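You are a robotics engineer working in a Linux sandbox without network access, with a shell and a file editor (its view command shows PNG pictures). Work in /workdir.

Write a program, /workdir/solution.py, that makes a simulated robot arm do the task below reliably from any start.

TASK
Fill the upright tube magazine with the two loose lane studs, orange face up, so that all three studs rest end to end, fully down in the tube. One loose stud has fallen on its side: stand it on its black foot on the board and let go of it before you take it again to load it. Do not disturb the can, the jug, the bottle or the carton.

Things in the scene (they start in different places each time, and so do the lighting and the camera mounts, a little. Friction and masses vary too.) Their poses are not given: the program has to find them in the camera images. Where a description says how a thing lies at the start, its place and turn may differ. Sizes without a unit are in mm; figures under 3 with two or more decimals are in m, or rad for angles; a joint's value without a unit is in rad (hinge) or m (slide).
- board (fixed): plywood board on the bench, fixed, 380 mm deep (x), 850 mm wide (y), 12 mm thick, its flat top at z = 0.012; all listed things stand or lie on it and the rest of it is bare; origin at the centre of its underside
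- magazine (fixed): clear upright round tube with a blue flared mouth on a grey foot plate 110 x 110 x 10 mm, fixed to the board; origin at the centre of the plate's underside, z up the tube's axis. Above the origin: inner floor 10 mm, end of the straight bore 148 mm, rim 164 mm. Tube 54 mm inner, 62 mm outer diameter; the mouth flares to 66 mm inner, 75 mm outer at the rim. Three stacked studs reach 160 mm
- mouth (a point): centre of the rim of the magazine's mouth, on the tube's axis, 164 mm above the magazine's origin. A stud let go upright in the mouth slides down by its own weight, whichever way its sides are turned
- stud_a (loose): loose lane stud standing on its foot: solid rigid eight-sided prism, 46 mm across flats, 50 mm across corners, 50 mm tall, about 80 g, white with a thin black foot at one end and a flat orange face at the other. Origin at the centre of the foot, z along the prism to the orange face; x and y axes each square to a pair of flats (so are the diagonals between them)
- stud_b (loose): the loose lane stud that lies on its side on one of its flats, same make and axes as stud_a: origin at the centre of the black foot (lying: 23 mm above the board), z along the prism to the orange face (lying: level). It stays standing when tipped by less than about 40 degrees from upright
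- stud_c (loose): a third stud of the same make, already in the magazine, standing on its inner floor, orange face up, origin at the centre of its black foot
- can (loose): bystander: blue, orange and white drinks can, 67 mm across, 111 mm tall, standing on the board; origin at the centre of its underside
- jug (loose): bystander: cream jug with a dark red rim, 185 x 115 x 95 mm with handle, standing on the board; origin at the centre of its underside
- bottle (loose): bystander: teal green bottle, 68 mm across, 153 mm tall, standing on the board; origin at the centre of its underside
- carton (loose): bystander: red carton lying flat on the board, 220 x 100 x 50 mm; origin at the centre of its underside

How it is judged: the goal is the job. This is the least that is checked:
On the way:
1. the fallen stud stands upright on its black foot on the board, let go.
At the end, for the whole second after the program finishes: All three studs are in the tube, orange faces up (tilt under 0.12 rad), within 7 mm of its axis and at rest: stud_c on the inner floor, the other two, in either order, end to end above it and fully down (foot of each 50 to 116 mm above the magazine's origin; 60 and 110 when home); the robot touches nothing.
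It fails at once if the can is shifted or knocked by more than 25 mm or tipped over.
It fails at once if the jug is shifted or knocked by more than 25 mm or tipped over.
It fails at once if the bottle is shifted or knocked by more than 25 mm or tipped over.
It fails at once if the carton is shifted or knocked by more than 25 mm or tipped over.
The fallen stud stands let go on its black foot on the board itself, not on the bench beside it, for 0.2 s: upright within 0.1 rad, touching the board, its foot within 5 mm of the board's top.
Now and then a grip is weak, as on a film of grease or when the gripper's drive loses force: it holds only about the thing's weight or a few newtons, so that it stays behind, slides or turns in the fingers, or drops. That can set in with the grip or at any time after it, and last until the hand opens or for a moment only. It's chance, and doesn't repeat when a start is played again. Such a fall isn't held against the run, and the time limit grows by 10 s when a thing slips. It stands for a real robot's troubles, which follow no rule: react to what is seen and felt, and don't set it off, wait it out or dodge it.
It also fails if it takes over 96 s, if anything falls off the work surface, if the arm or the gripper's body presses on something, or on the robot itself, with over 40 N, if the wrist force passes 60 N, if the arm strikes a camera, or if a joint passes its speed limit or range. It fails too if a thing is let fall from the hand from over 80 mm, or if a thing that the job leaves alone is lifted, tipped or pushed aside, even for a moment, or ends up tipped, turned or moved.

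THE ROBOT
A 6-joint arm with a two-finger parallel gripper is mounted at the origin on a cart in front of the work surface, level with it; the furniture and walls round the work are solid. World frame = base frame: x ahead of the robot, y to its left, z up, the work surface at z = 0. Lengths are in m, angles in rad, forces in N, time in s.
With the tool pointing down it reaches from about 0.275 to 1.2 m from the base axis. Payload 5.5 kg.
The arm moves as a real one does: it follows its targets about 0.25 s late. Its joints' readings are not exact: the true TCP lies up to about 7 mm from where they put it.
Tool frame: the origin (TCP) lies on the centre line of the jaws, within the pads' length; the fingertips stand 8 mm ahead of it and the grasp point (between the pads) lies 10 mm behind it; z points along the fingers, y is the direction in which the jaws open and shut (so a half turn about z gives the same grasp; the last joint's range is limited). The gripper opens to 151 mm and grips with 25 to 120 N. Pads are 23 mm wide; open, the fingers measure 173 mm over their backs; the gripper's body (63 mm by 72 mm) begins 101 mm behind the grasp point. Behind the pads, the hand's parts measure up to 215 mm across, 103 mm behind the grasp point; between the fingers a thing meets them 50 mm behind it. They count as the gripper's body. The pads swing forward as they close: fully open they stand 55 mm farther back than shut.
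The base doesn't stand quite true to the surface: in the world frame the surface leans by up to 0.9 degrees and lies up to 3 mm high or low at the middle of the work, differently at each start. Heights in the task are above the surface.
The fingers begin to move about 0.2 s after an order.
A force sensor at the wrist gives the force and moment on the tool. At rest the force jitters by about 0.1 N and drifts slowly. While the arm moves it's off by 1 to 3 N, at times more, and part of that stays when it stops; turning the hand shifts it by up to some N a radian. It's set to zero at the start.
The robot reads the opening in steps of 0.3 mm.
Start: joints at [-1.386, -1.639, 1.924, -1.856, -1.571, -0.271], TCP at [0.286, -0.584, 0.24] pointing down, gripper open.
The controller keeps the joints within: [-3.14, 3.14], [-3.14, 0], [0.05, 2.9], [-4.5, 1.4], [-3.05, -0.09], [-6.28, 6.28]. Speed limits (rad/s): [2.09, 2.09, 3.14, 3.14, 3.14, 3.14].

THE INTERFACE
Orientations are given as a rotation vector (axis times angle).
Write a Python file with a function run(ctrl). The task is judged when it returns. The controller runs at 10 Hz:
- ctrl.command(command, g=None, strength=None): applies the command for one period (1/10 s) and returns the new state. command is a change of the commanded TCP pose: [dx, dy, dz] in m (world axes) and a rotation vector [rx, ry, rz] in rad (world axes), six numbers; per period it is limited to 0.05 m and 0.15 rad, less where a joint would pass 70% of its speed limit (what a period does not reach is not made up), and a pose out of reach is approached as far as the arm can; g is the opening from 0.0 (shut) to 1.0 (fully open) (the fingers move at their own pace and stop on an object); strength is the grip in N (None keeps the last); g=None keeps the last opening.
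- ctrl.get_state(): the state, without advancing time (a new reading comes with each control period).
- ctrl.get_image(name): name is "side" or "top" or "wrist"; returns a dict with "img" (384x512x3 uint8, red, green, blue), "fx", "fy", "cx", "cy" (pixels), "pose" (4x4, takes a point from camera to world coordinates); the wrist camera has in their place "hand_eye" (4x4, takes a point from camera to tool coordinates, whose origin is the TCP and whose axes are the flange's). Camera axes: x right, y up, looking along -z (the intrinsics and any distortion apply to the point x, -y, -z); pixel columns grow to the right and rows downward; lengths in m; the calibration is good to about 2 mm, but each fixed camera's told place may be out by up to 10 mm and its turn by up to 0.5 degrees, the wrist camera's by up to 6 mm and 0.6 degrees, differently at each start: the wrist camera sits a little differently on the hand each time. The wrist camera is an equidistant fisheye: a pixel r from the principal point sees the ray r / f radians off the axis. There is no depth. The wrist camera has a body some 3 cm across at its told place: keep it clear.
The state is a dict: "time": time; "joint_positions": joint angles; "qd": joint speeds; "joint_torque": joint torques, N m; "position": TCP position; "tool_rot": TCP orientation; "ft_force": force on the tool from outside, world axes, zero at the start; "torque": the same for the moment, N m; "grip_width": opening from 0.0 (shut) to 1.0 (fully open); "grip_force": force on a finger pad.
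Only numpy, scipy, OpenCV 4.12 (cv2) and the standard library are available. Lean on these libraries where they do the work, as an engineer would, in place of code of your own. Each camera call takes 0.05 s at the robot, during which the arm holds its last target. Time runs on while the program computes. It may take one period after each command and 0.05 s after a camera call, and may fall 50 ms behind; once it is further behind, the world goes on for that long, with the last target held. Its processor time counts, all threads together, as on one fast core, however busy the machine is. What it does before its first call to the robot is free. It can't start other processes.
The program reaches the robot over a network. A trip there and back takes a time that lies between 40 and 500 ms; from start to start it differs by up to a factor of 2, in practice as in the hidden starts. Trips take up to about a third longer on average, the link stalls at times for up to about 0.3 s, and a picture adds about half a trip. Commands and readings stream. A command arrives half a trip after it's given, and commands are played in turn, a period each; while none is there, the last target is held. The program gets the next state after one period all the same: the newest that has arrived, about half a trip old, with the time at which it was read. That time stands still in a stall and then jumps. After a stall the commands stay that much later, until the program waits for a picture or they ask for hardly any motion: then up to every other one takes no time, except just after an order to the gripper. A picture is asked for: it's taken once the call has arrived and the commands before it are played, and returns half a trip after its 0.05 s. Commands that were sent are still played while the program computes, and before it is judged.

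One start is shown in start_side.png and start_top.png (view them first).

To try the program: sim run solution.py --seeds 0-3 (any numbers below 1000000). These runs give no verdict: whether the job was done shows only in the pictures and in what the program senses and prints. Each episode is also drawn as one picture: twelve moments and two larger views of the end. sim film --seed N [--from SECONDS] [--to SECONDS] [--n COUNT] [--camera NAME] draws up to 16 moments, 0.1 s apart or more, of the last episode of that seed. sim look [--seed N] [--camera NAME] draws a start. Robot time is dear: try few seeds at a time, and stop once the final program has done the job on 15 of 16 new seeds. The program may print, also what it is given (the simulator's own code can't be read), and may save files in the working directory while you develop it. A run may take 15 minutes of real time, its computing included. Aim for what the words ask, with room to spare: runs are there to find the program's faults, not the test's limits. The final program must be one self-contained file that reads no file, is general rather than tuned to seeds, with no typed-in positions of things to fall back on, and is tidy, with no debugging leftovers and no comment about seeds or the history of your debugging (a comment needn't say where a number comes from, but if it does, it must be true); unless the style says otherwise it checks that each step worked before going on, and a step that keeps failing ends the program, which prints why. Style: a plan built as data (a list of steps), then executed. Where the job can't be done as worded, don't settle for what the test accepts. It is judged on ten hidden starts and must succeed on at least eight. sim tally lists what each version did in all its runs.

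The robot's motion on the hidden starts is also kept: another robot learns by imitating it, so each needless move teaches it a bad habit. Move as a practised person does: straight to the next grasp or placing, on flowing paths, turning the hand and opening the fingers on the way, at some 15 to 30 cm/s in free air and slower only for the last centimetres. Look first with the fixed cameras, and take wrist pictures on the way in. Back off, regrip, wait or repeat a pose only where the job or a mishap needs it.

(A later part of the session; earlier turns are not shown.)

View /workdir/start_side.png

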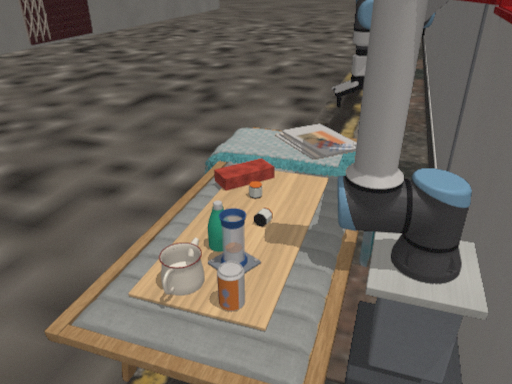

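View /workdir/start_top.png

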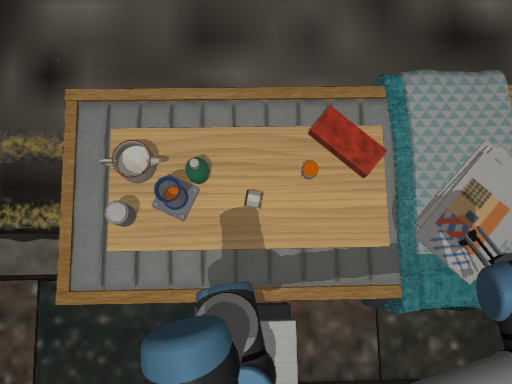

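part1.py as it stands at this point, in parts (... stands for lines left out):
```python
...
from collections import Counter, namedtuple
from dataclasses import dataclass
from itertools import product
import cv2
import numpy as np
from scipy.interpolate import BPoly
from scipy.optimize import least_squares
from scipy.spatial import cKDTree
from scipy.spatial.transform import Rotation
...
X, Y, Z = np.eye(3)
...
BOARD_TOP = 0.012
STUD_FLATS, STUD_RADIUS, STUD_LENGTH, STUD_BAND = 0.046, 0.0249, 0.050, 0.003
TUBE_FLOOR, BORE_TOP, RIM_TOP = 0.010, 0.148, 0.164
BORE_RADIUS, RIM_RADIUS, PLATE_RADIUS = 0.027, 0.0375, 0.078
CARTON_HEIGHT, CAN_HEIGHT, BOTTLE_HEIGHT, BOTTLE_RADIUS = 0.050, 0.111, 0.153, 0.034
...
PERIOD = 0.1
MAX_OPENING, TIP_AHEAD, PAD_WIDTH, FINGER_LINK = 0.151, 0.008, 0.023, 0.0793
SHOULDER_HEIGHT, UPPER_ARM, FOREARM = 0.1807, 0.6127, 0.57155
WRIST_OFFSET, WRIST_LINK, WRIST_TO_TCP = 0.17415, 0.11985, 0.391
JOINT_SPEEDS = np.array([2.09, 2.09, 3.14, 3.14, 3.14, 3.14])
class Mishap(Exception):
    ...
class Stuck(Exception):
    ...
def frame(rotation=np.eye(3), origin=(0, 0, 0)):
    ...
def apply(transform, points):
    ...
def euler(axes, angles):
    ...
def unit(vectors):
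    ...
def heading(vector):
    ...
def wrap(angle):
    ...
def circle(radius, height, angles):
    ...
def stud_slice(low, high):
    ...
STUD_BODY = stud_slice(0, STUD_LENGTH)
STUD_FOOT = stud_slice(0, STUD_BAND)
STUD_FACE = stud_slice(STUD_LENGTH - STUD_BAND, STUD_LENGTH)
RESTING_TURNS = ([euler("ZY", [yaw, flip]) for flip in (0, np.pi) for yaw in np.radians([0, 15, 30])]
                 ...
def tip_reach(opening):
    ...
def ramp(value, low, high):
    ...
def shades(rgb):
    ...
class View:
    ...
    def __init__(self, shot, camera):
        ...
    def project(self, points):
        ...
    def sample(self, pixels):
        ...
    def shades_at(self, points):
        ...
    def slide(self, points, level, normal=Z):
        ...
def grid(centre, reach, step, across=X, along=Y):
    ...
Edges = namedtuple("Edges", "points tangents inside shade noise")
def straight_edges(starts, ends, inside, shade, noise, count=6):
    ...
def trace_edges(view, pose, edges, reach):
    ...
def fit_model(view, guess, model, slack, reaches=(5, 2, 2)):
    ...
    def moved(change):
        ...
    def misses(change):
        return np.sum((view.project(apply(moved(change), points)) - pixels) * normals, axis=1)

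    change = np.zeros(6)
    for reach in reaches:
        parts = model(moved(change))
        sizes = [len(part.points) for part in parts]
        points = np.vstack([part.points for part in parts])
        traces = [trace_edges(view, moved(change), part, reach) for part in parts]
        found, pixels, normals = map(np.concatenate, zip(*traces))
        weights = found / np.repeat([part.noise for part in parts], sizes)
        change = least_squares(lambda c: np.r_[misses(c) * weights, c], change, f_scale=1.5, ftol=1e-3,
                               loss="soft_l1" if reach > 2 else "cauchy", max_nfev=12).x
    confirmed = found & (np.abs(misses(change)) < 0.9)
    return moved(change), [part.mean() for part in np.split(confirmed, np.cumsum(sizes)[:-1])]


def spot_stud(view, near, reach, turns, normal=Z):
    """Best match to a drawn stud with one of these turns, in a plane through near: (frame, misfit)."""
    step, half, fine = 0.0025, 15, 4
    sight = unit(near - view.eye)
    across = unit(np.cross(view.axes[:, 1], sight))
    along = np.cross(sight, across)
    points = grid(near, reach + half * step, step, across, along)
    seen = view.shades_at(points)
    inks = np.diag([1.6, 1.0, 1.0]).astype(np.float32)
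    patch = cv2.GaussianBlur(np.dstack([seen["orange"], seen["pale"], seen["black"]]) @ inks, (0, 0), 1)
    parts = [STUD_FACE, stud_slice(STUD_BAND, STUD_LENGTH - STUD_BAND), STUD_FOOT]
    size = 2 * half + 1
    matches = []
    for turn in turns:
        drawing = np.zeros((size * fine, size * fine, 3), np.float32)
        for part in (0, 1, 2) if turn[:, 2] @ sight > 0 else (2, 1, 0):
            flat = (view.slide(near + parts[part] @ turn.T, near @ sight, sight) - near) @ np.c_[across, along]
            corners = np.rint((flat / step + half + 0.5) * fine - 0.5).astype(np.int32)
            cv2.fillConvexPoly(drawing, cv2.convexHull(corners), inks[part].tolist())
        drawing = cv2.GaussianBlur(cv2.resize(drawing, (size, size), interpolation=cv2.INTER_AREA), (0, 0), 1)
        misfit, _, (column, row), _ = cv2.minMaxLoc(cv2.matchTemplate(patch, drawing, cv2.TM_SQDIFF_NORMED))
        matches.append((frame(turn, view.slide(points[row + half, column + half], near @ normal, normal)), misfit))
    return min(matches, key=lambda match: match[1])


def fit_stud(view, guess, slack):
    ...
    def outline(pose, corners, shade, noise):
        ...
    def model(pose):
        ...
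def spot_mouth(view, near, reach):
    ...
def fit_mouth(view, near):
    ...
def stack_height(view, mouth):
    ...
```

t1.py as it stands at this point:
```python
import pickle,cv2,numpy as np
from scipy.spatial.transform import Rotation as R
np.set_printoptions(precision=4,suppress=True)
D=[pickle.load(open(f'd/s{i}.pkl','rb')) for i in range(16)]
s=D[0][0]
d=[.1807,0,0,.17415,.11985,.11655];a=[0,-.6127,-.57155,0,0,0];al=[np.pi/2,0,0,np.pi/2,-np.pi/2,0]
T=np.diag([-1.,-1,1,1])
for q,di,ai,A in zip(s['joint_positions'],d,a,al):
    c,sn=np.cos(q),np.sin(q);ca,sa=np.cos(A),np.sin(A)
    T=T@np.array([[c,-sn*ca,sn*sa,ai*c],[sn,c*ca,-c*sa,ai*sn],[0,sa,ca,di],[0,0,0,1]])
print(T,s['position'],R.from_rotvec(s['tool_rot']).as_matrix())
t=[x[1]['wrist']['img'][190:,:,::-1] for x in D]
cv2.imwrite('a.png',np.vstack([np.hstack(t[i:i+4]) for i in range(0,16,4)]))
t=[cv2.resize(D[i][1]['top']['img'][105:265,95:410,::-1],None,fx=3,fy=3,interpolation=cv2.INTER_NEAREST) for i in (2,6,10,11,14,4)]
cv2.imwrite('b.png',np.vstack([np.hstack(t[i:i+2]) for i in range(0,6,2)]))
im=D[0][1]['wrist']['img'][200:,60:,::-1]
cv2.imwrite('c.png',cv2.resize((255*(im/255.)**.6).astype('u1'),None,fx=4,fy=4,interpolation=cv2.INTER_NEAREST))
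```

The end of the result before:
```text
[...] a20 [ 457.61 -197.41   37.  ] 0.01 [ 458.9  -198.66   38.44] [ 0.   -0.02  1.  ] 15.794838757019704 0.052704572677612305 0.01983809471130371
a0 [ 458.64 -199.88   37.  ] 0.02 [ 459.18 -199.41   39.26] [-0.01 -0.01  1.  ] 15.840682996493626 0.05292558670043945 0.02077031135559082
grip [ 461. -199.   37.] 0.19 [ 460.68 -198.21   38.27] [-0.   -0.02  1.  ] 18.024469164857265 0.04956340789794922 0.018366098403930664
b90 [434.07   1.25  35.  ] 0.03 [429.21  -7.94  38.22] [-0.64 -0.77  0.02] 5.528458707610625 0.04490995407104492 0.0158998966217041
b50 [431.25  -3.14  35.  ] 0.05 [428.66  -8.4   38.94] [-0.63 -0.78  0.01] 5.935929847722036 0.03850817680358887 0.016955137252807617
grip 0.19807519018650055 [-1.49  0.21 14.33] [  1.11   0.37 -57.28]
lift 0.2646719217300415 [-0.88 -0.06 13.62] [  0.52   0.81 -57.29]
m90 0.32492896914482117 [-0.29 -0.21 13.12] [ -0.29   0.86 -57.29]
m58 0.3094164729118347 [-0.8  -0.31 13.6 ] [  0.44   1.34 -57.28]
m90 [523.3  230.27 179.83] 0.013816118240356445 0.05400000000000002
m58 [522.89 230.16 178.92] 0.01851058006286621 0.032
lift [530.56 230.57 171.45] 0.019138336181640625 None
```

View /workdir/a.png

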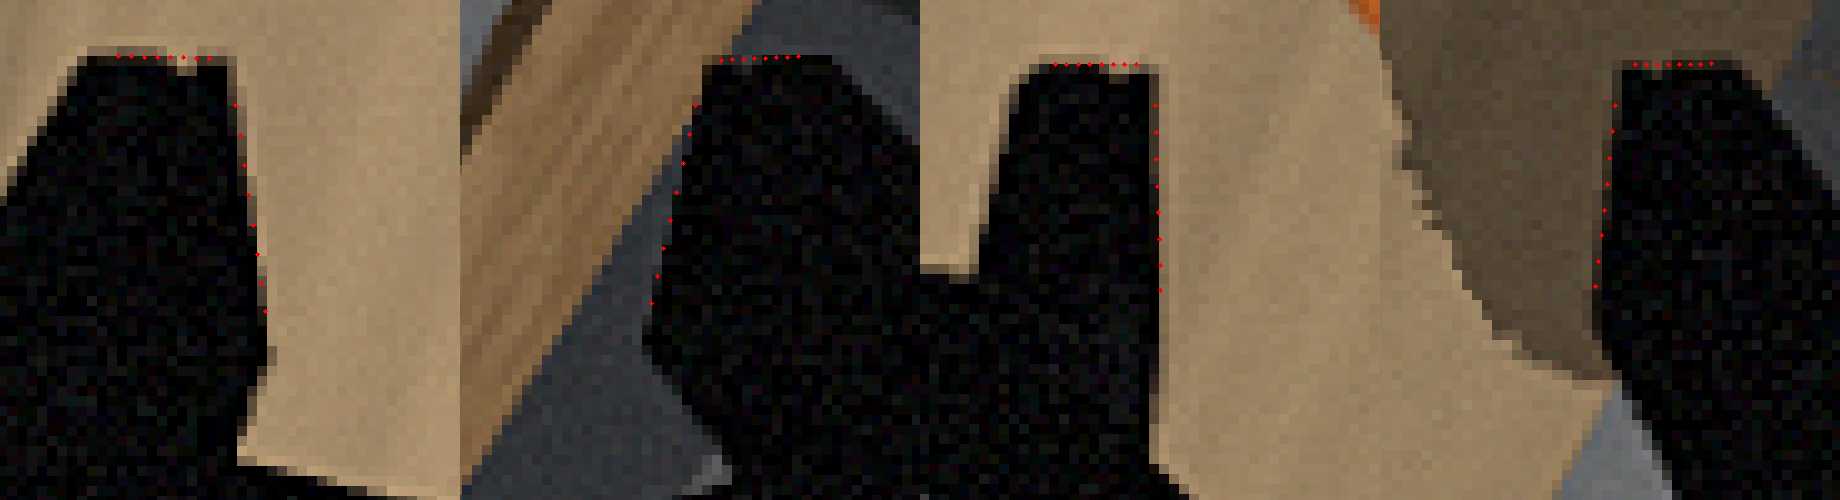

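```bash
cd /workdir; python3 - <<'E'
s=open('part1.py').read()
s=s.replace('''        change = least_squares(lambda c: np.r_[misses(c) * weights, c], change, f_scale=1.5, ftol=1e-3,
                               loss="soft_l1" if reach > 2 else "cauchy", max_nfev=12).x
''','''        # arcsinh tames stray edge points without weakening the hold of the guess.
        change = least_squares(lambda c: np.r_[np.arcsinh(misses(c) * weights), c], change,
                               ftol=1e-3, max_nfev=15).x
''')
s=s.replace('''def spot_stud(''','''def fit_hand_eye(shot, opening):
    """The wrist camera's frame in the tool, corrected by where it sees the fingertips."""
    view = View(shot, shot["hand_eye"])
    corners = np.array([[PAD_WIDTH / 2, side * opening / 2, tip_reach(opening)] for side in (-1, -1, 1, 1)])
    outward = np.sign(corners[:, 1:2]) * Y
    corners -= view.eye
    ends = corners + [-PAD_WIDTH * X, -0.009 * Y, -PAD_WIDTH * X, 0.009 * Y]
    tips = straight_edges(corners, ends, corners + 0.005 * (outward - X), "dim", 0.3, count=8)
    inward = 0.002 * np.repeat([-Y, -X, Y, -X], 8, axis=0)
    shifts = np.array(list(product(np.linspace(-0.008, 0.008, 9), repeat=3)))
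    inner, outer = (view.shades_at(view.eye + shifts[:, None] + tips.points + offset)["dim"].mean(axis=1)
                    for offset in (inward, -inward))
    guess = frame(origin=view.eye + shifts[np.argmax(inner - outer)])
    hand, (share,) = fit_model(view, guess, lambda pose: [tips], np.array([1e-6, 1e-6, 0.006, 0.005, 0.005, 0.005]))
    if share < 0.6:
        raise Stuck("the fingertips do not show in the wrist picture")
    return np.linalg.inv(hand) @ frame(shot["hand_eye"][:3, :3])


def spot_stud(''')
open('part1.py','w').write(s)
E
cat > part2.py <<'E'

# ---------------------------------------------------------------- the map of the board

@dataclass(eq=False)
class Stud:
    pose: np.ndarray

    @property
    def centre(self):
        return self.pose[:3, 3]

    @property
    def quarter_turns(self):
        """0 on its foot, 1 on its side, 2 on its face."""
        return round(np.arccos(np.clip(self.pose[2, 2], -1, 1)) / (np.pi / 2))


def tidy_mask(mask, close, open_):
    mask = cv2.morphologyEx(mask.astype(np.uint8), cv2.MORPH_CLOSE, np.ones((close, close), np.uint8))
    return cv2.morphologyEx(mask, cv2.MORPH_OPEN, np.ones((open_, open_), np.uint8))


def main_blob(mask, region, name):
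    """The connected part of a mask that covers most of a region."""
    _, labels = cv2.connectedComponents(tidy_mask(mask, 1, 3))
    covered = labels[region & (labels > 0)]
    if not covered.size:
        raise Stuck(f"the {name} does not show in the top picture")
    return labels == np.argmax(np.bincount(covered))


class Scene:
    """Where the board, the magazine, the bystanders and the loose studs are."""
    CELL = 0.003

    def __init__(self, top):
        self.offset = np.zeros(3)
        points = grid(top.slide(top.eye + top.axes[:, 2], BOARD_TOP), 0.55, self.CELL)
        seen = {name: shade > 0.5 for name, shade in top.shades_at(points).items()}
        board = main_blob(seen["wood"], True, "board")
        middle, size, angle = cv2.minAreaRect(points[board][:, :2].astype(np.float32))
        self.board = frame(euler("Z", np.radians(angle)), [*middle, BOARD_TOP])
        self.half_size = np.array(size) / 2
        self.mouth = spot_mouth(top, self.board[:3, 3] + RIM_TOP * Z, self.half_size.max())
        if self.mouth is None:
            raise Stuck("the magazine does not show in the top picture")
        self.studs = self.find_studs(top)[:2]

        on_board = self.inset(points) > 0.008
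        carton = main_blob(seen["red"], on_board, "carton")
        bottle = main_blob(seen["green"], on_board, "bottle")
        self.bottle = top.slide(points[bottle].mean(axis=0), BOARD_TOP + 0.4 * BOTTLE_HEIGHT)
        known = cv2.dilate((carton | bottle).astype(np.uint8), np.ones((9, 9), np.uint8)) > 0
        for centre, radius in [(self.mouth, RIM_RADIUS), (self.mouth - RIM_TOP * Z, PLATE_RADIUS),
                               (self.bottle, 0.05)] + [(stud.centre, 0.036) for stud in self.studs]:
            known |= np.linalg.norm(points - top.slide(centre, BOARD_TOP), axis=2) < radius + 0.008
        can_and_jug = tidy_mask(on_board & seen["thing"] & ~known, 1, 3) > 0
        self.patches = [(cKDTree(top.slide(points[mask], BOARD_TOP + height / 2)[::2, :2]), height)
                        for mask, height in ((carton, CARTON_HEIGHT), (can_and_jug, CAN_HEIGHT))]

    def shift(self, offset):
        """Move the whole map by the top camera's error."""
        self.offset += offset
        for point in [self.mouth, self.bottle, self.board[:3, 3]] + [stud.centre for stud in self.studs]:
            point += offset

    def inset(self, points):
        """How far points lie inside the board's edge."""
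        return np.min(self.half_size - np.abs(apply(np.linalg.inv(self.board), points)[..., :2]), axis=-1)

    def find_studs(self, view):
        """The studs that rest outside the tube in a picture, best match first."""
        points = grid(self.board[:3, 3] + STUD_FLATS / 2 * Z, self.half_size.max() + 0.05, self.CELL)
        seen = view.shades_at(points)
        solid = tidy_mask((seen["orange"] + seen["pale"] + seen["black"] > 0.5) & (self.inset(points) > -0.01), 3, 3)
        girth = cv2.distanceTransform(solid, cv2.DIST_L2, 5) * self.CELL
        peaks = (girth == cv2.dilate(girth, np.ones((13, 13), np.uint8))) & (girth > 0.015) & (girth < 0.034)
        peaks &= cv2.blur(solid.astype(np.float32), (33, 33)) < 0.6
        peaks &= np.linalg.norm((points - self.mouth)[..., :2], axis=2) > 0.045
        tried, matches = [], []
        for point in points[peaks]:
            if all(np.linalg.norm(point - other) > 0.035 for other in tried):
                tried.append(point)
                matches.append(spot_stud(view, point, 0.01, RESTING_TURNS))
        return [Stud(pose) for pose, misfit in sorted(matches, key=lambda match: match[1]) if misfit < 0.25]

    def clearance(self, centres, radii, skip=None):
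        """The least gap between each set of spheres and the things on the board."""
        posts = [(self.mouth, RIM_RADIUS, RIM_TOP), (self.mouth, PLATE_RADIUS, TUBE_FLOOR),
                 (self.bottle, BOTTLE_RADIUS, BOTTLE_HEIGHT)]
        posts += [(stud.centre, 0.034 if stud.quarter_turns == 1 else STUD_RADIUS, STUD_LENGTH)
                  for stud in self.studs if stud is not skip]
        flat = centres[..., :2]
        things = [(np.linalg.norm(flat - centre[:2], axis=-1) - radius, height) for centre, radius, height in posts]
        things += [(tree.query(flat - self.offset[:2], distance_upper_bound=0.12)[0] - self.CELL, height)
                   for tree, height in self.patches]
        gaps = [np.hypot(np.maximum(beside, 0), np.maximum(centres[..., 2] - BOARD_TOP - height, 0))
                for beside, height in things]
        return np.min(np.min(gaps, axis=0) - radii, axis=-1)


# ---------------------------------------------------------------- the arm

CRUISE, CAREFUL, CREEP = 0.28, 0.09, 0.01  # m/s
TURN_RATE = 1.1  # rad/s
GRIP_FORCE, KNOCK_FORCE, TOUCH_FORCE = 40, 18, 3  # N
READY_OPENING = 0.078


def hand_axes(poses):
    return euler("ZY", poses[..., 3:]) * [1, -1, -1]


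def hand_frame(pose):
    return frame(hand_axes(pose), pose[:3])


def shifted(pose, offset):
    return pose + np.r_[offset, 0, 0]


def solve_arm(poses):
    """For each hand pose: the joint angles, the forearm's end, and whether the arm is at ease there."""
    axes = hand_axes(poses)
    tool_x, tool_z = axes[..., 0], axes[..., 2]
    wrist = poses[:, :3] - WRIST_TO_TCP * tool_z
    radius = np.maximum(np.hypot(wrist[:, 0], wrist[:, 1]), WRIST_OFFSET)
    pan = heading(wrist.T) - np.arcsin(WRIST_OFFSET / radius)
    ahead, left = circle(1, 0, pan), circle(1, 0, pan + np.pi / 2)
    link = unit(np.cross(tool_z, left))
    forearm_end = wrist - WRIST_LINK * link
    out, up = np.sum(forearm_end * ahead, axis=1), forearm_end[:, 2] - SHOULDER_HEIGHT
    elbow = np.arccos(np.clip((out ** 2 + up ** 2 - UPPER_ARM ** 2 - FOREARM ** 2) / (2 * UPPER_ARM * FOREARM), -1, 1))
    lift = -np.arctan2(up, out) - np.arctan2(FOREARM * np.sin(elbow), UPPER_ARM + FOREARM * np.cos(elbow))
    bend = -np.arctan2(link[:, 2], np.sum(link * ahead, axis=1)) - np.pi / 2 - lift - elbow
    swing = -np.arccos(np.sum(tool_z * left, axis=1))
    twist = np.arctan2(np.sum(np.cross(link, tool_x) * tool_z, axis=1), np.sum(link * tool_x, axis=1))
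    joints = np.c_[pan, lift, elbow, bend, swing, twist]
    in_range = (joints[:, 1:5] > [-2.9, 0.4, -4.2, -2.7]) & (joints[:, 1:5] < [-0.2, 2.72, 1.1, -0.45])
    return joints, forearm_end, in_range.all(axis=1) & (radius > 0.32) & (np.abs(poses[:, 3]) < 4.4)


def hand_spheres(opening, held):
    """Spheres (x, y, z, radius) in the tool frame round the hand, the camera and a held stud."""
    tip = tip_reach(opening)
    spheres = [(0.096, -0.022, -0.216, 0.03), (0, 0, -0.3, 0.05), (0, 0, -WRIST_TO_TCP, 0.07)]
    spheres += [(0, 0, z, 0.048) for z in (-0.135, -0.17, -0.21, -0.25)]
    for front, side in product((-1, 1), repeat=2):
        spheres += [(front * 0.006, side * (opening / 2 + 0.006), tip - back, 0.008) for back in (0.007, 0.025)]
        spheres += list(np.linspace((front * 0.012, side * (opening / 2 + 0.018), tip - 0.052, 0.016),
                                    (front * 0.016, side * 0.024, -0.125, 0.018), 3))
    if held is not None:
        spheres.append((*held[:3, 3], 0.034))
    return np.array(spheres)


class Arm:
    """Streams smooth motion to the robot and keeps the poses it has ordered."""

    def __init__(self, ctrl):
        self.ctrl = ctrl
        self.state = ctrl.get_state()
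        yaw = heading(Rotation.from_rotvec(self.state["tool_rot"]).apply(X))
        self.trail = [np.r_[self.state["position"], yaw, 0]]
        self.hand_eye = fit_hand_eye(ctrl.get_image("wrist"), self.opening)
        self.gripping = False

    @property
    def pose(self):
        return self.trail[-1]

    @property
    def opening(self):
        return self.state["grip_width"] * MAX_OPENING

    @property
    def has_stud(self):
        return self.gripping and STUD_FLATS - 0.005 < self.opening < 2 * STUD_RADIUS + 0.003

    def order(self, pose, opening=None):
        """Order a pose for one period."""
        turn = Rotation.from_matrix(hand_axes(pose) @ hand_axes(self.pose).T).as_rotvec()
        self.state = self.ctrl.command(np.r_[pose[:3] - self.pose[:3], turn],
                                       None if opening is None else opening / MAX_OPENING, GRIP_FORCE)
        self.trail.append(pose)

    def wait(self, periods):
        for _ in range(periods):
            self.order(self.pose)

    def follow(self, path, speed, opening=None, dwell=0):
        """Run along a path, easing in and out; give up on a knock or when the stud is lost."""
        joint_steps = np.abs(wrap(np.diff(solve_arm(path)[0], axis=0)))
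        steps = np.diff(path, axis=0)
        clock = np.r_[0, np.cumsum(np.max([np.linalg.norm(steps[:, :3], axis=1) / speed + 1e-6,
                                           np.linalg.norm(steps[:, 3:], axis=1) / TURN_RATE,
                                           np.max(joint_steps / (0.55 * JOINT_SPEEDS), axis=1)], axis=0))]
        ease = 0.15 + speed
        count = int(np.ceil((clock[-1] + ease) / PERIOD))
        times = (np.arange(count) + 0.5) * PERIOD
        progress = np.cumsum(np.r_[np.minimum(np.minimum(times, times[::-1]) / ease, 1), np.zeros(dwell)])
        rest_force = self.state["ft_force"]
        for moment in progress / progress[-1] * clock[-1]:
            self.order(np.array([np.interp(moment, clock, column) for column in path.T]), opening)
            opening = None
            if np.linalg.norm(self.state["ft_force"] - rest_force) > KNOCK_FORCE \
                    and np.linalg.norm(self.state["ft_force"]) > np.linalg.norm(rest_force):
                for pose in self.trail[-3:-10:-2]:
                    self.order(pose)
                raise Mishap("the hand met something in its way")
            if self.gripping and not self.has_stud:
                for _ in range(2):
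                    self.order(self.pose + (self.pose - self.trail[-2]) / 2)
                raise Mishap("the stud slipped out of the fingers")

    def touch_down(self, depth):
        """Creep down until the held stud is felt to land, by depth at the most."""
        rest_force = self.state["ft_force"][2]
        for _ in range(round(depth / (CREEP * PERIOD))):
            self.order(shifted(self.pose, -CREEP * PERIOD * Z))
            if self.state["ft_force"][2] - rest_force > TOUCH_FORCE:
                self.order(shifted(self.pose, (self.state["position"][2] - self.pose[2]) * Z))
                return

    def grip(self):
        self.order(self.pose, 0)
        self.gripping = True
        for _ in range(20):
            before = self.state
            self.wait(1)
            stopped = self.state["time"] > before["time"] and before["grip_width"] - self.state["grip_width"] < 0.005
            if stopped and self.opening < READY_OPENING - 0.008:
                break
        if not self.has_stud:
            raise Mishap(f"the fingers closed to {self.opening * 1000:.0f} mm, not on a stud")

    def release(self):
        self.order(self.pose, READY_OPENING)
        self.gripping = False
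        for _ in range(20):
            if self.opening > STUD_FLATS + 0.012:
                return
            self.wait(1)
        raise Stuck("the fingers do not open")

    def look(self):
        """A wrist picture, as views in the world and in the tool frame.

        The arm may still be gliding to its target, so a picture that the link held up is taken again.
        """
        for _ in range(4):
            asked = self.ctrl.get_state()
            shot = self.ctrl.get_image("wrist")
            self.state = self.ctrl.get_state()
            delay = self.state["time"] - asked["time"]
            glide = self.state["position"] - asked["position"]
            if 0.1 < delay < 0.3 or np.linalg.norm(self.pose[:3] - asked["position"]) < 0.001:
                break
        turn = Rotation.from_rotvec(self.state["tool_rot"])
        swing = (turn * Rotation.from_rotvec(asked["tool_rot"]).inv()).as_rotvec()
        since_picture = 0.035 / max(delay, 0.1)
        tool = frame((Rotation.from_rotvec(-since_picture * swing) * turn).as_matrix(),
                     self.state["position"] - since_picture * glide)
        return View(shot, tool @ self.hand_eye), View(shot, self.hand_eye)


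# ---------------------------------------------------------------- the job

SAFE_GAP = 0.03  # wanted between the hand and other things
TOP_GRIP = 0.0125  # how much of a standing stud the pads cover, so that it can be lowered into the bore
SIDE_GRIP = 0.007  # how far the fingertips reach past the middle of a stud that is to be turned
RIM_GAP = 0.0045  # between the fingertips and the rim when a stud is let go
LOOK_BACK, LOOK_ABOVE = 0.05, 0.022  # how far short of a grasp, and of a placing, the picture is taken

Step = namedtuple("Step", "action stud")
TURN_OVER = ("reach_side", "grip", "turn", "set_down")
LOAD = ("reach_top", "grip", "carry", "insert")


def curve(*controls, count=40):
    """A Bezier curve through hand poses."""
    return BPoly(np.array(controls)[:, None], [0, 1])(np.linspace(0, 1, count))


def lowest(stud_frame):
    return apply(stud_frame, STUD_BODY)[:, 2].min()


def tilt_to_raise(direction):
    """The hand's tilt that makes a direction in the tool frame point up."""
    return np.arctan2(-direction[0], -direction[2])


class Job:
    def __init__(self, ctrl):
        self.ctrl = ctrl
        self.scene = Scene(self.top_view())
        if len(self.scene.studs) != 2:
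            raise Stuck("the top picture does not show two loose studs")
        self.arm = Arm(ctrl)
        self.grasp = None  # hand pose for the next grip
        self.held = None  # frame of the gripped stud in the tool
        self.new_up = None  # direction in the tool that is to point up when the stud is set down
        self.ground = BOARD_TOP  # height of the board as the arm last measured it

    def top_view(self, offset=(0, 0, 0)):
        shot = self.ctrl.get_image("top")
        return View(shot, frame(origin=offset) @ shot["pose"])

    # Choosing poses and paths.

    def gaps(self, poses, held=None, skip=None):
        """The clearance at each hand pose; -1 where the arm is not at ease."""
        spheres = hand_spheres(READY_OPENING if held is None else STUD_FLATS, held)
        _, forearm_end, at_ease = solve_arm(poses)
        centres = poses[:, None, :3] + spheres[:, :3] @ hand_axes(poses).transpose(0, 2, 1)
        centres = np.concatenate([centres, forearm_end[:, None]], axis=1)
        return np.where(at_ease, self.scene.clearance(centres, np.r_[spheres[:, 3], 0.07], skip), -1)

    def choose(self, poses, start, stud, held=None, extra=0):
        """The hand pose that best joins a short move from start with room to spare: (cost, pose)."""
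        effort = np.linalg.norm((poses - start) * [1, 1, 1, 0.12, 0], axis=1) + extra
        best = (np.inf, None)
        for batch in np.array_split(np.argsort(effort), len(poses) // 40 + 1):
            if effort[batch[0]] > best[0]:
                break
            gaps = self.gaps(poses[batch], skip=stud)
            if held is not None:
                gaps = np.minimum(gaps, self.gaps(poses[batch], held, stud))
            costs = np.where(gaps > 0, effort[batch] + 0.6 * ramp(gaps, SAFE_GAP, 0) ** 2, np.inf)
            if costs.min() < best[0]:
                best = (costs.min(), poses[batch[np.argmin(costs)]])
        return best

    def top_grasp(self, stud):
        """A grasp from above on a pair of flats."""
        height = stud.centre + (STUD_LENGTH / 2 - TOP_GRIP + tip_reach(STUD_FLATS)) * Z
        poses = np.array([np.r_[height, heading(stud.pose[:3, 0]) + k * np.pi / 4, 0] for k in range(-8, 9)])
        return self.choose(poses, self.arm.pose, stud)[1]

    @staticmethod
    def side_grasp_at(stud, yaw, tilt):
        """The leaning grasp on a stud's upright flats that is nearest to this yaw."""
        spacing = np.pi if stud.quarter_turns == 1 else np.pi / 4
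        first = heading(stud.pose[:3, 2 if stud.quarter_turns == 1 else 0])
        pose = np.r_[stud.centre, first + spacing * round((yaw - first) / spacing), tilt]
        return shifted(pose, (SIDE_GRIP - tip_reach(STUD_FLATS)) * hand_axes(pose)[:, 2])

    def side_grasp(self, stud):
        """A leaning grasp from which a quarter turn about the jaws' axis ends in a good placing."""
        if stud.quarter_turns == 1:
            ways = [(heading(stud.pose[:3, 2]) + k * np.pi, (-1) ** k) for k in range(-2, 3)]
        else:
            ways = list(product(self.arm.pose[3] + np.arange(-2, 3) * np.pi / 4, (1, -1)))
        options = []
        for (yaw, side), lean in product(ways, np.radians([45, 35, 25, 15])):
            pose = self.side_grasp_at(stud, yaw, side * lean)
            options.append(self.choose(pose[None], np.r_[pose[:3], self.arm.pose[3:]], stud,
                                       extra=0.3 * (np.pi / 4 - lean)))
        best = (np.inf, None)
        for cost, pose in sorted(options, key=lambda option: option[0]):
            if cost < best[0]:
                held = np.linalg.inv(hand_frame(pose)) @ stud.pose
                cost += self.placing(stud, held, pose, pose[4] - np.copysign(np.pi / 2, pose[4]))[0]
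                best = min(best, (cost, pose), key=lambda option: option[0])
        return best[1]

    def placing(self, stud, held, start, tilt):
        """Where on the board to set the held stud down with the hand at this tilt: (cost, pose)."""
        spots = grid(start[:3] * [1, 1, 0], 0.32, 0.04).reshape(-1, 3)
        spots = spots[self.scene.inset(spots) > 0.05]
        spots[:, 2] = self.ground - lowest(hand_frame(np.r_[0, 0, 0, 0, tilt]) @ held)
        yaws = start[3] + np.radians(range(-120, 121, 20))
        poses = np.c_[np.repeat(spots, len(yaws), axis=0), np.tile(yaws, len(spots))]
        return self.choose(np.c_[poses, np.full(len(poses), tilt)], start, stud, held)

    def travel(self, goal, stud=None, rise=0.0, way_in=Z):
        """Sweep to a pose on the lowest arc that clears everything; stud is the one in the hand."""
        start = self.arm.pose
        drop = min(0.04, 0.2 * np.linalg.norm(goal[:2] - start[:2]))
        best = (-np.inf, None)
        for up, down in sorted(product((0, 0.04, 0.09, 0.16, 0.26), repeat=2), key=lambda arc: arc[0] + 1.2 * arc[1]):
            path = curve(start, shifted(start, (rise + up) * Z), shifted(goal, drop * way_in + down * Z), goal)
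            gaps = self.gaps(path, self.held, stud)
            near_ends = [gaps[end] + 0.2 * np.linalg.norm(path[:, :2] - path[end, :2], axis=1) for end in (0, -1)]
            spare = np.min(gaps - np.minimum(np.min(near_ends, axis=0), SAFE_GAP))
            best = max(best, (spare, path), key=lambda option: option[0])
            if spare > -0.005:
                break
        if best[0] < -0.025:
            raise Stuck("there is no clear path for the hand")
        self.arm.follow(best[1], CRUISE, None if stud else READY_OPENING)

    def close_in(self, goal, way_in=Z, speed=CAREFUL, dwell=0):
        """The last centimetres: line up early, then run straight in."""
        back = max((self.arm.pose - goal)[:3] @ way_in, 0) * way_in
        path = curve(self.arm.pose, *(shifted(goal, share * back) for share in (0.9, 0.7, 0.4, 0)))
        self.arm.follow(path, speed, dwell=dwell)

    # Measuring with the wrist camera.

    @staticmethod
    def measure_resting(view, near):
        """The frame of the stud that rests near a point, level or propped on something; or None."""
        guess, misfit = spot_stud(view, near, 0.03, RESTING_TURNS)
        for lean in (0.008, 0.2) if misfit < 0.6 else ():
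            pose = fit_stud(view, guess, [lean, lean, 0.2, 0.015, 0.015, 0.008])
            if pose is not None:
                return pose
        return None

    def measure_held(self, tool_view):
        """Find how the stud now sits in the fingers: it may have slid or turned."""
        pitch = np.arctan2(self.held[0, 2], self.held[2, 2])
        turns = [euler("Y", pitch + slip) for slip in np.radians(range(-90, 91, 10))]
        guess, _ = spot_stud(tool_view, self.held[:3, 3] * [1, 0, 1], 0.02, turns, Y)
        for start in (frame(euler("Y", pitch), self.held[:3, 3] * [1, 0, 1]), guess):
            pose = fit_stud(tool_view, start, [0.006, 0.1, 0.02, 0.01, 0.003, 0.01])
            if pose is not None:
                self.held = pose
                return
        raise Mishap("the stud does not show between the fingers")

    def stack_is(self, count, view):
        height = stack_height(view, self.scene.mouth)
        return height is not None and abs(height - TUBE_FLOOR - count * STUD_LENGTH) < 0.013

    # The steps.

    def reach(self, stud, grasp):
        """Move to just short of a grasp and measure the stud from there."""
        if grasp is None:
            raise Stuck("there is no room for the hand round a stud")
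        way_in = -hand_axes(grasp)[:, 2]
        astride = np.linalg.norm(self.arm.pose[:3] - stud.centre) < 0.03 and abs(self.arm.pose[3] - grasp[3]) < 0.3
        self.travel(shifted(grasp, (0.005 if astride else LOOK_BACK) * way_in), way_in=way_in)
        pose = self.measure_resting(self.arm.look()[0], stud.centre)
        if pose is None:
            raise Mishap("the stud is not where it was expected")
        if not self.scene.offset.any():
            self.scene.shift(pose[:3, 3] - stud.centre)
        expected_axis, stud.pose = stud.pose[:3, 2], pose
        if pose[:3, 2] @ expected_axis < 0.85:
            raise Mishap("the stud does not rest the way it was expected to")
        if self.scene.inset(stud.centre) > 0 and np.linalg.norm((stud.centre - self.scene.mouth)[:2]) > PLATE_RADIUS:
            self.ground = lowest(pose)

    def reach_top(self, stud):
        self.reach(stud, self.top_grasp(stud))
        self.grasp, self.new_up = self.top_grasp(stud), -Z

    def reach_side(self, stud):
        self.reach(stud, self.side_grasp(stud))
        self.grasp = self.side_grasp_at(stud, *self.arm.pose[3:])
        self.new_up = np.sign(self.grasp[4]) * circle(1, 0, self.grasp[3:4])[0] @ hand_axes(self.grasp)

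    def grip(self, stud):
        if self.grasp is None:
            raise Stuck("there is no room for the hand round a stud")
        self.close_in(self.grasp, -hand_axes(self.grasp)[:, 2])
        self.held = np.linalg.inv(hand_frame(self.grasp)) @ stud.pose
        self.arm.grip()

    def turn(self, stud):
        """Lift the stud and swing it round to just above a free spot."""
        _, goal = self.placing(stud, self.held, self.arm.pose, tilt_to_raise(self.new_up))
        if goal is None:
            raise Stuck("there is no room to set the stud down")
        self.travel(shifted(goal, LOOK_ABOVE * Z), stud, rise=0.05)

    def set_down(self, stud):
        self.measure_held(self.arm.look()[1])
        # Level the side of the stud that is nearest to facing down, whatever it did in the fingers.
        tilt = self.arm.pose[4] + wrap(4 * (tilt_to_raise(self.held[:3, 2]) - self.arm.pose[4])) / 4
        goal = np.r_[self.arm.pose[:4], np.clip(tilt, -1.3, 1.3)]
        if self.gaps(goal[None], skip=stud)[0] < 0.01:
            goal[4] = self.arm.pose[4]
        goal[2] += self.ground - lowest(hand_frame(goal) @ self.held)
        stud.pose = hand_frame(goal) @ self.held
        self.close_in(shifted(goal, 0.003 * Z))
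        self.arm.touch_down(0.01)
        self.let_go()

    def carry(self, stud):
        goal = np.r_[self.scene.mouth, self.arm.pose[3], 0]
        goal[2] += self.scene.mouth[2] + LOOK_ABOVE - lowest(hand_frame(goal) @ self.held)
        self.travel(goal, stud, rise=0.6 * max(goal[2] - self.arm.pose[2], 0))

    def insert(self, stud):
        """Lower the stud into the bore as far as the fingers allow, let go, and see it home."""
        view, tool_view = self.arm.look()
        self.measure_held(tool_view)
        tilt = tilt_to_raise(self.held[:3, 2])
        covered = tip_reach(STUD_FLATS) - self.held[2, 3] + STUD_LENGTH / 2
        if abs(tilt) > 0.25 or covered > TOP_GRIP + 0.005:
            self.new_up = euler("Y", np.clip(tilt, -1, 1)) @ -Z
            raise Mishap("the stud sits badly in the fingers", "regrip")
        mouth = fit_mouth(view, self.scene.mouth)
        if mouth is None:
            raise Mishap("the mouth does not show in the wrist picture")
        self.scene.mouth = mouth
        goal = np.r_[mouth, self.arm.pose[3], tilt if abs(tilt) > 0.03 else 0]
        goal[:2] -= (hand_axes(goal) @ apply(self.held, -0.015 * Z))[:2]
        goal[2] += RIM_GAP + tip_reach(STUD_FLATS) + PAD_WIDTH / 2 * abs(goal[4])
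        self.close_in(goal, speed=0.7 * CAREFUL, dwell=2)
        self.let_go()
        self.scene.studs.remove(stud)
        self.check_stack()

    def inspect(self, _):
        self.travel(np.r_[self.scene.mouth + LOOK_BACK * Z, self.arm.pose[3], 0])
        mouth = fit_mouth(self.arm.look()[0], self.scene.mouth)
        if mouth is not None:
            self.scene.mouth = mouth
        self.check_stack()

    def withdraw(self, _):
        self.arm.follow(curve(self.arm.pose, shifted(self.arm.pose, 0.04 * Z)), CRUISE)

    def let_go(self):
        self.arm.release()
        self.held = None

    def check_stack(self):
        count = 3 - len(self.scene.studs)
        for _ in range(5):
            if self.stack_is(count, self.arm.look()[0]):
                return
            self.arm.wait(2)
        raise Stuck(f"the tube does not show {count} studs fully down with an orange face on top")

    # Planning and recovery.

    def plan(self):
        """The steps that remain.  A standing stud goes first, which makes room to turn the other."""
        steps = []
        for stud in sorted(self.scene.studs, key=lambda stud: stud.quarter_turns):
            steps += [Step(action, stud) for action in TURN_OVER * stud.quarter_turns + LOAD]
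        return steps + [Step("withdraw", None)]

    def recover(self, step, mishap):
        """Find out how things stand after a mishap, and plan again."""
        stud, studs = step.stud, self.scene.studs
        if self.arm.has_stud:
            carry_on = step.action in ("carry", "insert") and "regrip" not in mishap.args
            actions = ("carry", "insert") if carry_on else ("turn", "set_down") + LOAD
            return [Step(action, stud) for action in actions] + [s for s in self.plan() if s.stud is not stud]
        self.let_go()
        self.arm.wait(3)
        view = self.arm.look()[0]
        if np.linalg.norm((self.arm.pose[:3] - self.scene.mouth)[:2]) < 0.03 and self.stack_is(4 - len(studs), view):
            studs.remove(stud)
            return self.plan()
        for near in [found.centre for found in self.scene.find_studs(view)] + [stud.centre]:
            if all(other is stud or np.linalg.norm(other.centre - near) > 0.035 for other in studs):
                pose = self.measure_resting(view, near)
                if pose is not None:
                    stud.pose = pose
                    return self.plan()
        # Out of the wrist camera's sight: clear the top camera's view.
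        self.travel(self.arm.trail[0], rise=0.08)
        self.scene.studs = self.scene.find_studs(self.top_view(self.scene.offset))[:len(studs)]
        return [Step("inspect", None)] * (len(self.scene.studs) < len(studs)) + self.plan()

    def execute(self, steps):
        failures = Counter()
        while steps:
            step = steps.pop(0)
            try:
                getattr(self, step.action)(step.stud)
            except Mishap as mishap:
                print(f"{self.arm.state['time']:.1f} s, {step.action}: {mishap.args[0]}")
                failures[step.action] += 1
                if failures[step.action] > 3:
                    raise Stuck(f"the step '{step.action}' keeps failing") from mishap
                steps = self.recover(step, mishap)


def run(ctrl):
    try:
        job = Job(ctrl)
        job.execute(job.plan())
        print("Done: three studs are seen fully down in the magazine.")
    except Stuck as reason:
        print(f"Stopped: {reason}.")
E
cat part1.py part2.py > solution.py; rm part1.py part2.py
cat > t5.py <<'E'
from solution import *
import solution,pickle,time
np.set_printoptions(precision=1,suppress=True,linewidth=200)
o=solution.spot_stud;M=[]
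def sp(*a):
    r=o(*a);M.append(round(r[1],2));return r
solution.spot_stud=sp
T=[]
for i in range(16):
    s,im=pickle.load(open(f'd/s{i}.pkl','rb'));M.clear()
    t=time.time();h=fit_hand_eye(im['wrist'],s['grip_width']*.151);t1=time.time()
    v=View(im['top'],im['top']['pose']);S=Scene(v)
    print(i,(h-im['wrist']['hand_eye'])[:3,3]*1e3,M,S.half_size*2e3,S.board[:2,3]*1e3,[(x.quarter_turns,round(np.degrees(heading(x.pose[:3,2])))) for x in S.studs],round(t1-t,2),round(time.time()-t1,2))
    I=cv2.resize(im['top']['img'][...,::-1],None,fx=1.5,fy=1.5);P=lambda p:tuple(int(x) for x in v.project(p)*1.5+.75)
    for tr,hh in S.patches:
        for p in tr.data[::3]: cv2.circle(I,P(np.r_[p,.012+hh/2]),0,(255,0,255))
    for x in S.studs: cv2.line(I,P(x.centre),P(x.centre+.07*x.pose[:3,2]),(0,0,255),2)
    cv2.circle(I,P(S.mouth),2,(0,255,0),-1);cv2.circle(I,P(np.r_[S.bottle[:2],.165]),2,(0,0,255),-1)
    T.append(I[135:420,130:630])
cv2.imwrite('a.png',np.vstack([np.hstack(T[i:i+4]) for i in range(0,16,4)]))
print(solve_arm(np.r_[s['position'],heading(Rotation.from_rotvec(s['tool_rot']).apply(X)),0][None])[0]*1e3)
E
python3 t5.py
```

View /workdir/a.png

```text
0 [-188.7   40.8  434.4] [0.02, 0.05, 0.53] [852.3 381.8] [555.7 -24. ] [(0, 0), (1, -132)] 0.03 0.34
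1 [-189.4   46.4  433.8] [0.05, 0.02, 0.98, 0.56, 0.56] [375. 846.] [542.3 -11.7] [(0, 0), (1, -96)] 0.02 0.31
2 [-187.3   40.9  432.5] [0.02, 0.06, 0.74, 0.55] [849. 381.] [559.6 -20.7] [(0, 0), (1, -60)] 0.02 0.3
3 [-192.1   42.3  434.9] [0.03, 0.04, 0.89, 0.57, 0.64, 0.58] [846. 378.] [549.9 -33. ] [(0, 0), (1, -48)] 0.02 0.36
4 [-192.5   42.2  427.9] [0.06, 0.02, 0.51, 0.55] [846.1 377.6] [540.5 -22.3] [(0, 0), (1, -96)] 0.02 0.3
5 [-195.9   40.7  430. ] [0.02, 0.06, 0.74, 0.67, 0.69] [844.5 379.3] [548.  -23.8] [(0, 0), (1, -60)] 0.02 0.31
6 [-191.7   40.6  436.8] [0.04, 0.06, 0.75, 0.52] [380.4 850. ] [550.1 -29.6] [(0, 0), (1, -48)] 0.02 0.28
7 [-191.5   43.6  434.3] [0.05, 0.86, 0.02, 0.58, 0.52, 0.58] [849. 381.] [552.  -21.1] [(0, 0), (1, -84)] 0.02 0.38
8 [-190.3   43.8  434.3] [0.04, 0.07, 0.86, 0.56] [852. 381.] [549.1 -29.5] [(0, 0), (1, -108)] 0.02 0.3
9 [-192.1   39.5  434.1] [0.05, 0.02, 0.49] [849.9 379.5] [560.2 -22.1] [(0, 0), (1, -48)] 0.02 0.25
10 [-188.    46.3  430. ] [0.08, 0.01, 0.84, 0.61] [849.5 379.5] [549.  -19.3] [(0, 0), (1, -24)] 0.02 0.28
11 [-186.7   39.8  431.4] [0.05, 0.03, 0.54] [846. 378.] [537.2 -27.1] [(0, 0), (1, -72)] 0.02 0.23
12 [-193.6   42.9  436. ] [0.05, 0.75, 0.02, 0.55] [848.7 380.8] [550.7 -18.5] [(0, 0), (1, -96)] 0.02 0.26
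13 [-192.2   38.7  435.5] [0.08, 0.75, 0.02] [849. 381.] [559.3 -19. ] [(0, 0), (1, -96)] 0.02 0.24
14 [-189.3   41.1  433.5] [0.03, 0.02, 0.94, 0.62, 0.64] [849. 381.] [548.5 -15.3] [(0, 0), (1, -84)] 0.02 0.28
15 [-192.4   47.8  436.2] [0.17, 0.72, 0.03] [381. 846.] [550.1 -18.8] [(0, 0), (1, -36)] 0.02 0.23
[[-1386.3 -1639.4  1924.9 -1856.2 -1570.8  -271.2]]
```

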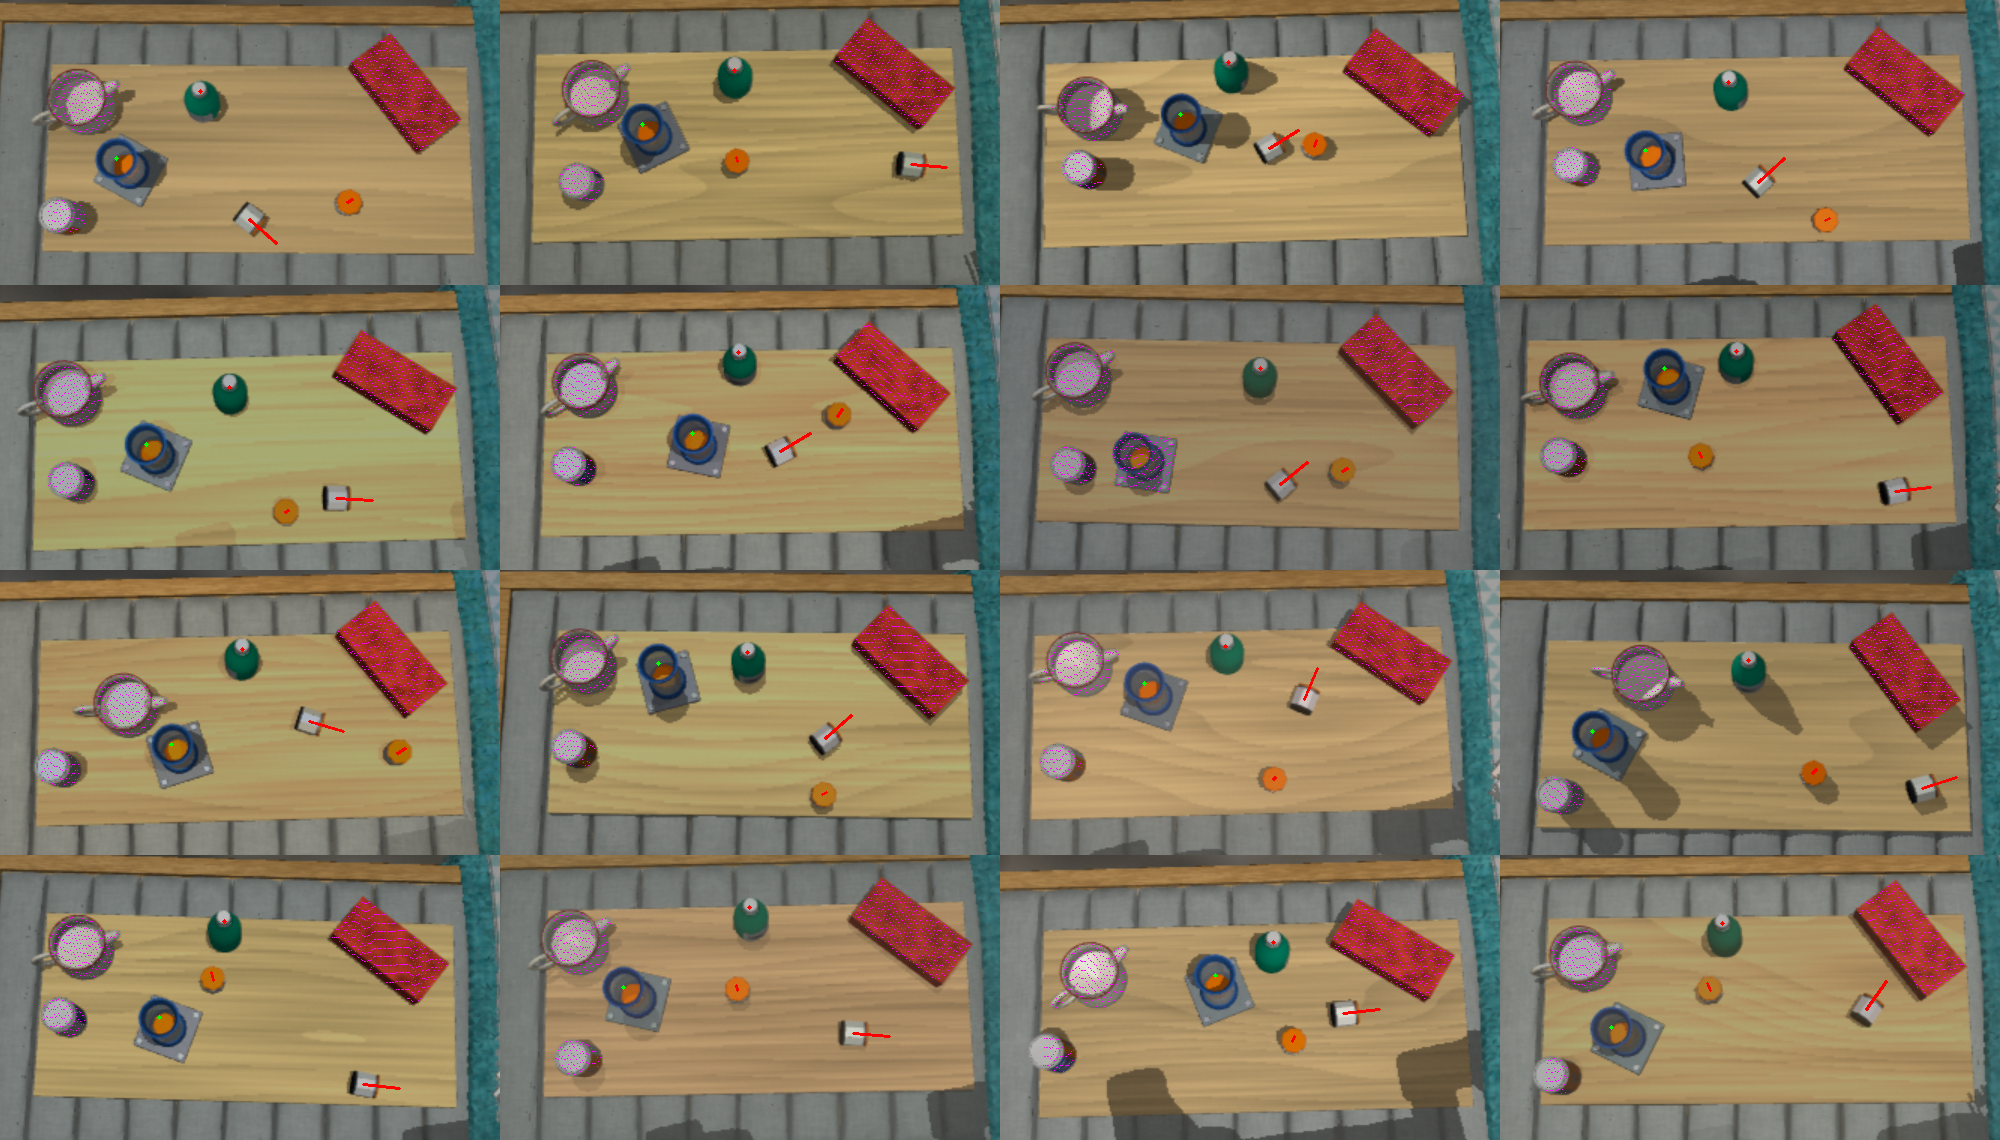

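```bash
cd /workdir; cat > t6.py <<'E'
from solution import *
import pickle
np.set_printoptions(precision=0,suppress=True,linewidth=200)
w=lambda c:round(float((c[0]+c[1]-2*c[2])/(c[0]+c[1]+2*c[2]+20)),2)
for i in range(16):
    s,im=pickle.load(open(f'd/s{i}.pkl','rb'))
    v=View(im['top'],im['top']['pose']);S=Scene(v)
    P=grid(S.board[:3,3],.55,.005);d=S.inset(P);c=v.sample(v.project(P))
    bench=np.median(c[(d<-.01)&(d>-.05)],0);board=np.median(c[d>.01],0)
    b=[x for x in S.studs if x.quarter_turns][0]; wh=v.sample(v.project(b.centre+.023*Z)[None,None])[0,0]
    bl=np.median(v.sample(v.project(S.mouth+circle(.033,0,np.arange(20)*.314))[None])[0],0)
    W=im['wrist']['img']; g=np.median(W[250:300,190:215].reshape(-1,3),0); g=np.median(W[205:225,195:215].reshape(-1,3),0); k=np.median(W[340:370,260:350].reshape(-1,3),0); wb=np.median(W[200:250,70:130].reshape(-1,3),0); lk=np.median(W[312:324,215:245].reshape(-1,3),0)
    print(i,bench,w(bench),board,w(board),wh,w(wh),bl,'|',g,w(g),lk,w(lk),wb,w(wb),k)
E
python3 t6.py
```

```text
0 [113. 117. 114.] 0.01 [166. 141.  97.] 0.22 [186. 190. 182.] 0.02 [ 28.  60. 106.] | [128. 129. 131.] -0.01 [88. 88. 89.] -0.01 [186. 157. 120.] 0.17 [ 9.  9. 11.]
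1 [111. 113. 106.] 0.03 [165. 143.  91.] 0.25 [168. 172. 155.] 0.05 [24. 54. 94.] | [141. 137. 133.] 0.02 [112. 107. 104.] 0.02 [200. 169. 122.] 0.2 [11. 10. 12.]
2 [114. 117. 113.] 0.01 [180. 153. 102.] 0.23 [187. 188. 180.] 0.02 [21. 48. 90.] | [143. 143. 142.] 0.0 [80. 77. 78.] 0.0 [201. 169. 125.] 0.19 [7. 7. 8.]
3 [116. 119. 118.] -0.0 [167. 139.  96.] 0.22 [204. 206. 199.] 0.01 [ 29.  57. 104.] | [81. 81. 80.] 0.01 [95. 94. 94.] 0.0 [211. 175. 129.] 0.19 [11. 11. 12.]
4 [121. 125. 122.] 0.01 [167. 158. 105.] 0.21 [166. 171. 173.] -0.01 [ 24.  64. 113.] | [152. 152. 152.] 0.0 [114. 111. 112.] 0.0 [205. 185. 135.] 0.18 [12. 11. 13.]
5 [126. 127. 122.] 0.02 [171. 148. 100.] 0.22 [171. 175. 182.] -0.03 [ 27.  63. 116.] | [105. 104. 101.] 0.02 [121. 114. 112.] 0.02 [227. 201. 147.] 0.18 [7. 7. 9.]
6 [109. 112. 111.] -0.0 [150. 124.  90.] 0.2 [153. 151. 151.] 0.0 [41. 89. 88.] | [127. 129. 129.] -0.0 [81. 79. 80.] 0.0 [184. 154. 118.] 0.17 [6. 5. 6.]
7 [102. 106. 103.] 0.0 [159. 131.  91.] 0.22 [158. 159. 160.] -0.0 [19. 47. 85.] | [88. 88. 88.] 0.0 [71. 69. 70.] 0.0 [213. 179. 136.] 0.18 [6. 5. 6.]
8 [129. 129. 120.] 0.03 [173. 148.  98.] 0.23 [172. 180. 191.] -0.04 [22. 54. 96.] | [155. 148. 143.] 0.03 [96. 90. 88.] 0.02 [222. 186. 136.] 0.19 [8. 8. 9.]
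9 [118. 121. 117.] 0.01 [175. 153. 102.] 0.23 [177. 179. 178.] -0.0 [ 22.  56. 103.] | [138. 137. 136.] 0.01 [80. 78. 78.] 0.01 [198. 169. 124.] 0.19 [10. 10. 11.]
10 [121. 123. 119.] 0.01 [181. 151. 106.] 0.21 [209. 197. 194.] 0.02 [ 52.  70. 110.] | [83. 82. 79.] 0.02 [96. 91. 90.] 0.02 [183. 150. 111.] 0.19 [ 8.  8. 10.]
11 [108. 111. 110.] 0.0 [156. 133.  91.] 0.22 [171. 174. 164.] 0.02 [23. 53. 99.] | [144. 141. 142.] 0.0 [95. 90. 93.] -0.0 [193. 160. 120.] 0.18 [10.  9. 10.]
12 [117. 122. 120.] -0.0 [173. 150.  99.] 0.23 [187. 187. 187.] 0.0 [ 24.  58. 102.] | [101. 103. 104.] -0.01 [84. 83. 85.] -0.01 [218. 188. 139.] 0.18 [8. 7. 9.]
13 [115. 119. 116.] 0.01 [168. 138.  99.] 0.2 [203. 209. 196.] 0.02 [48. 63. 98.] | [95. 96. 96.] -0.0 [99. 97. 98.] 0.0 [202. 163. 127.] 0.17 [11. 11. 12.]
14 [126. 128. 125.] 0.01 [173. 146. 103.] 0.21 [221. 219. 211.] 0.02 [ 29.  66. 116.] | [91. 89. 88.] 0.01 [88. 84. 84.] 0.01 [170. 141. 107.] 0.18 [12. 12. 13.]
15 [129. 132. 126.] 0.02 [174. 148. 101.] 0.22 [175. 174. 172.] 0.01 [54. 67. 97.] | [93. 93. 93.] 0.0 [88. 85. 86.] 0.0 [198. 163. 122.] 0.19 [10.  9. 10.]
```

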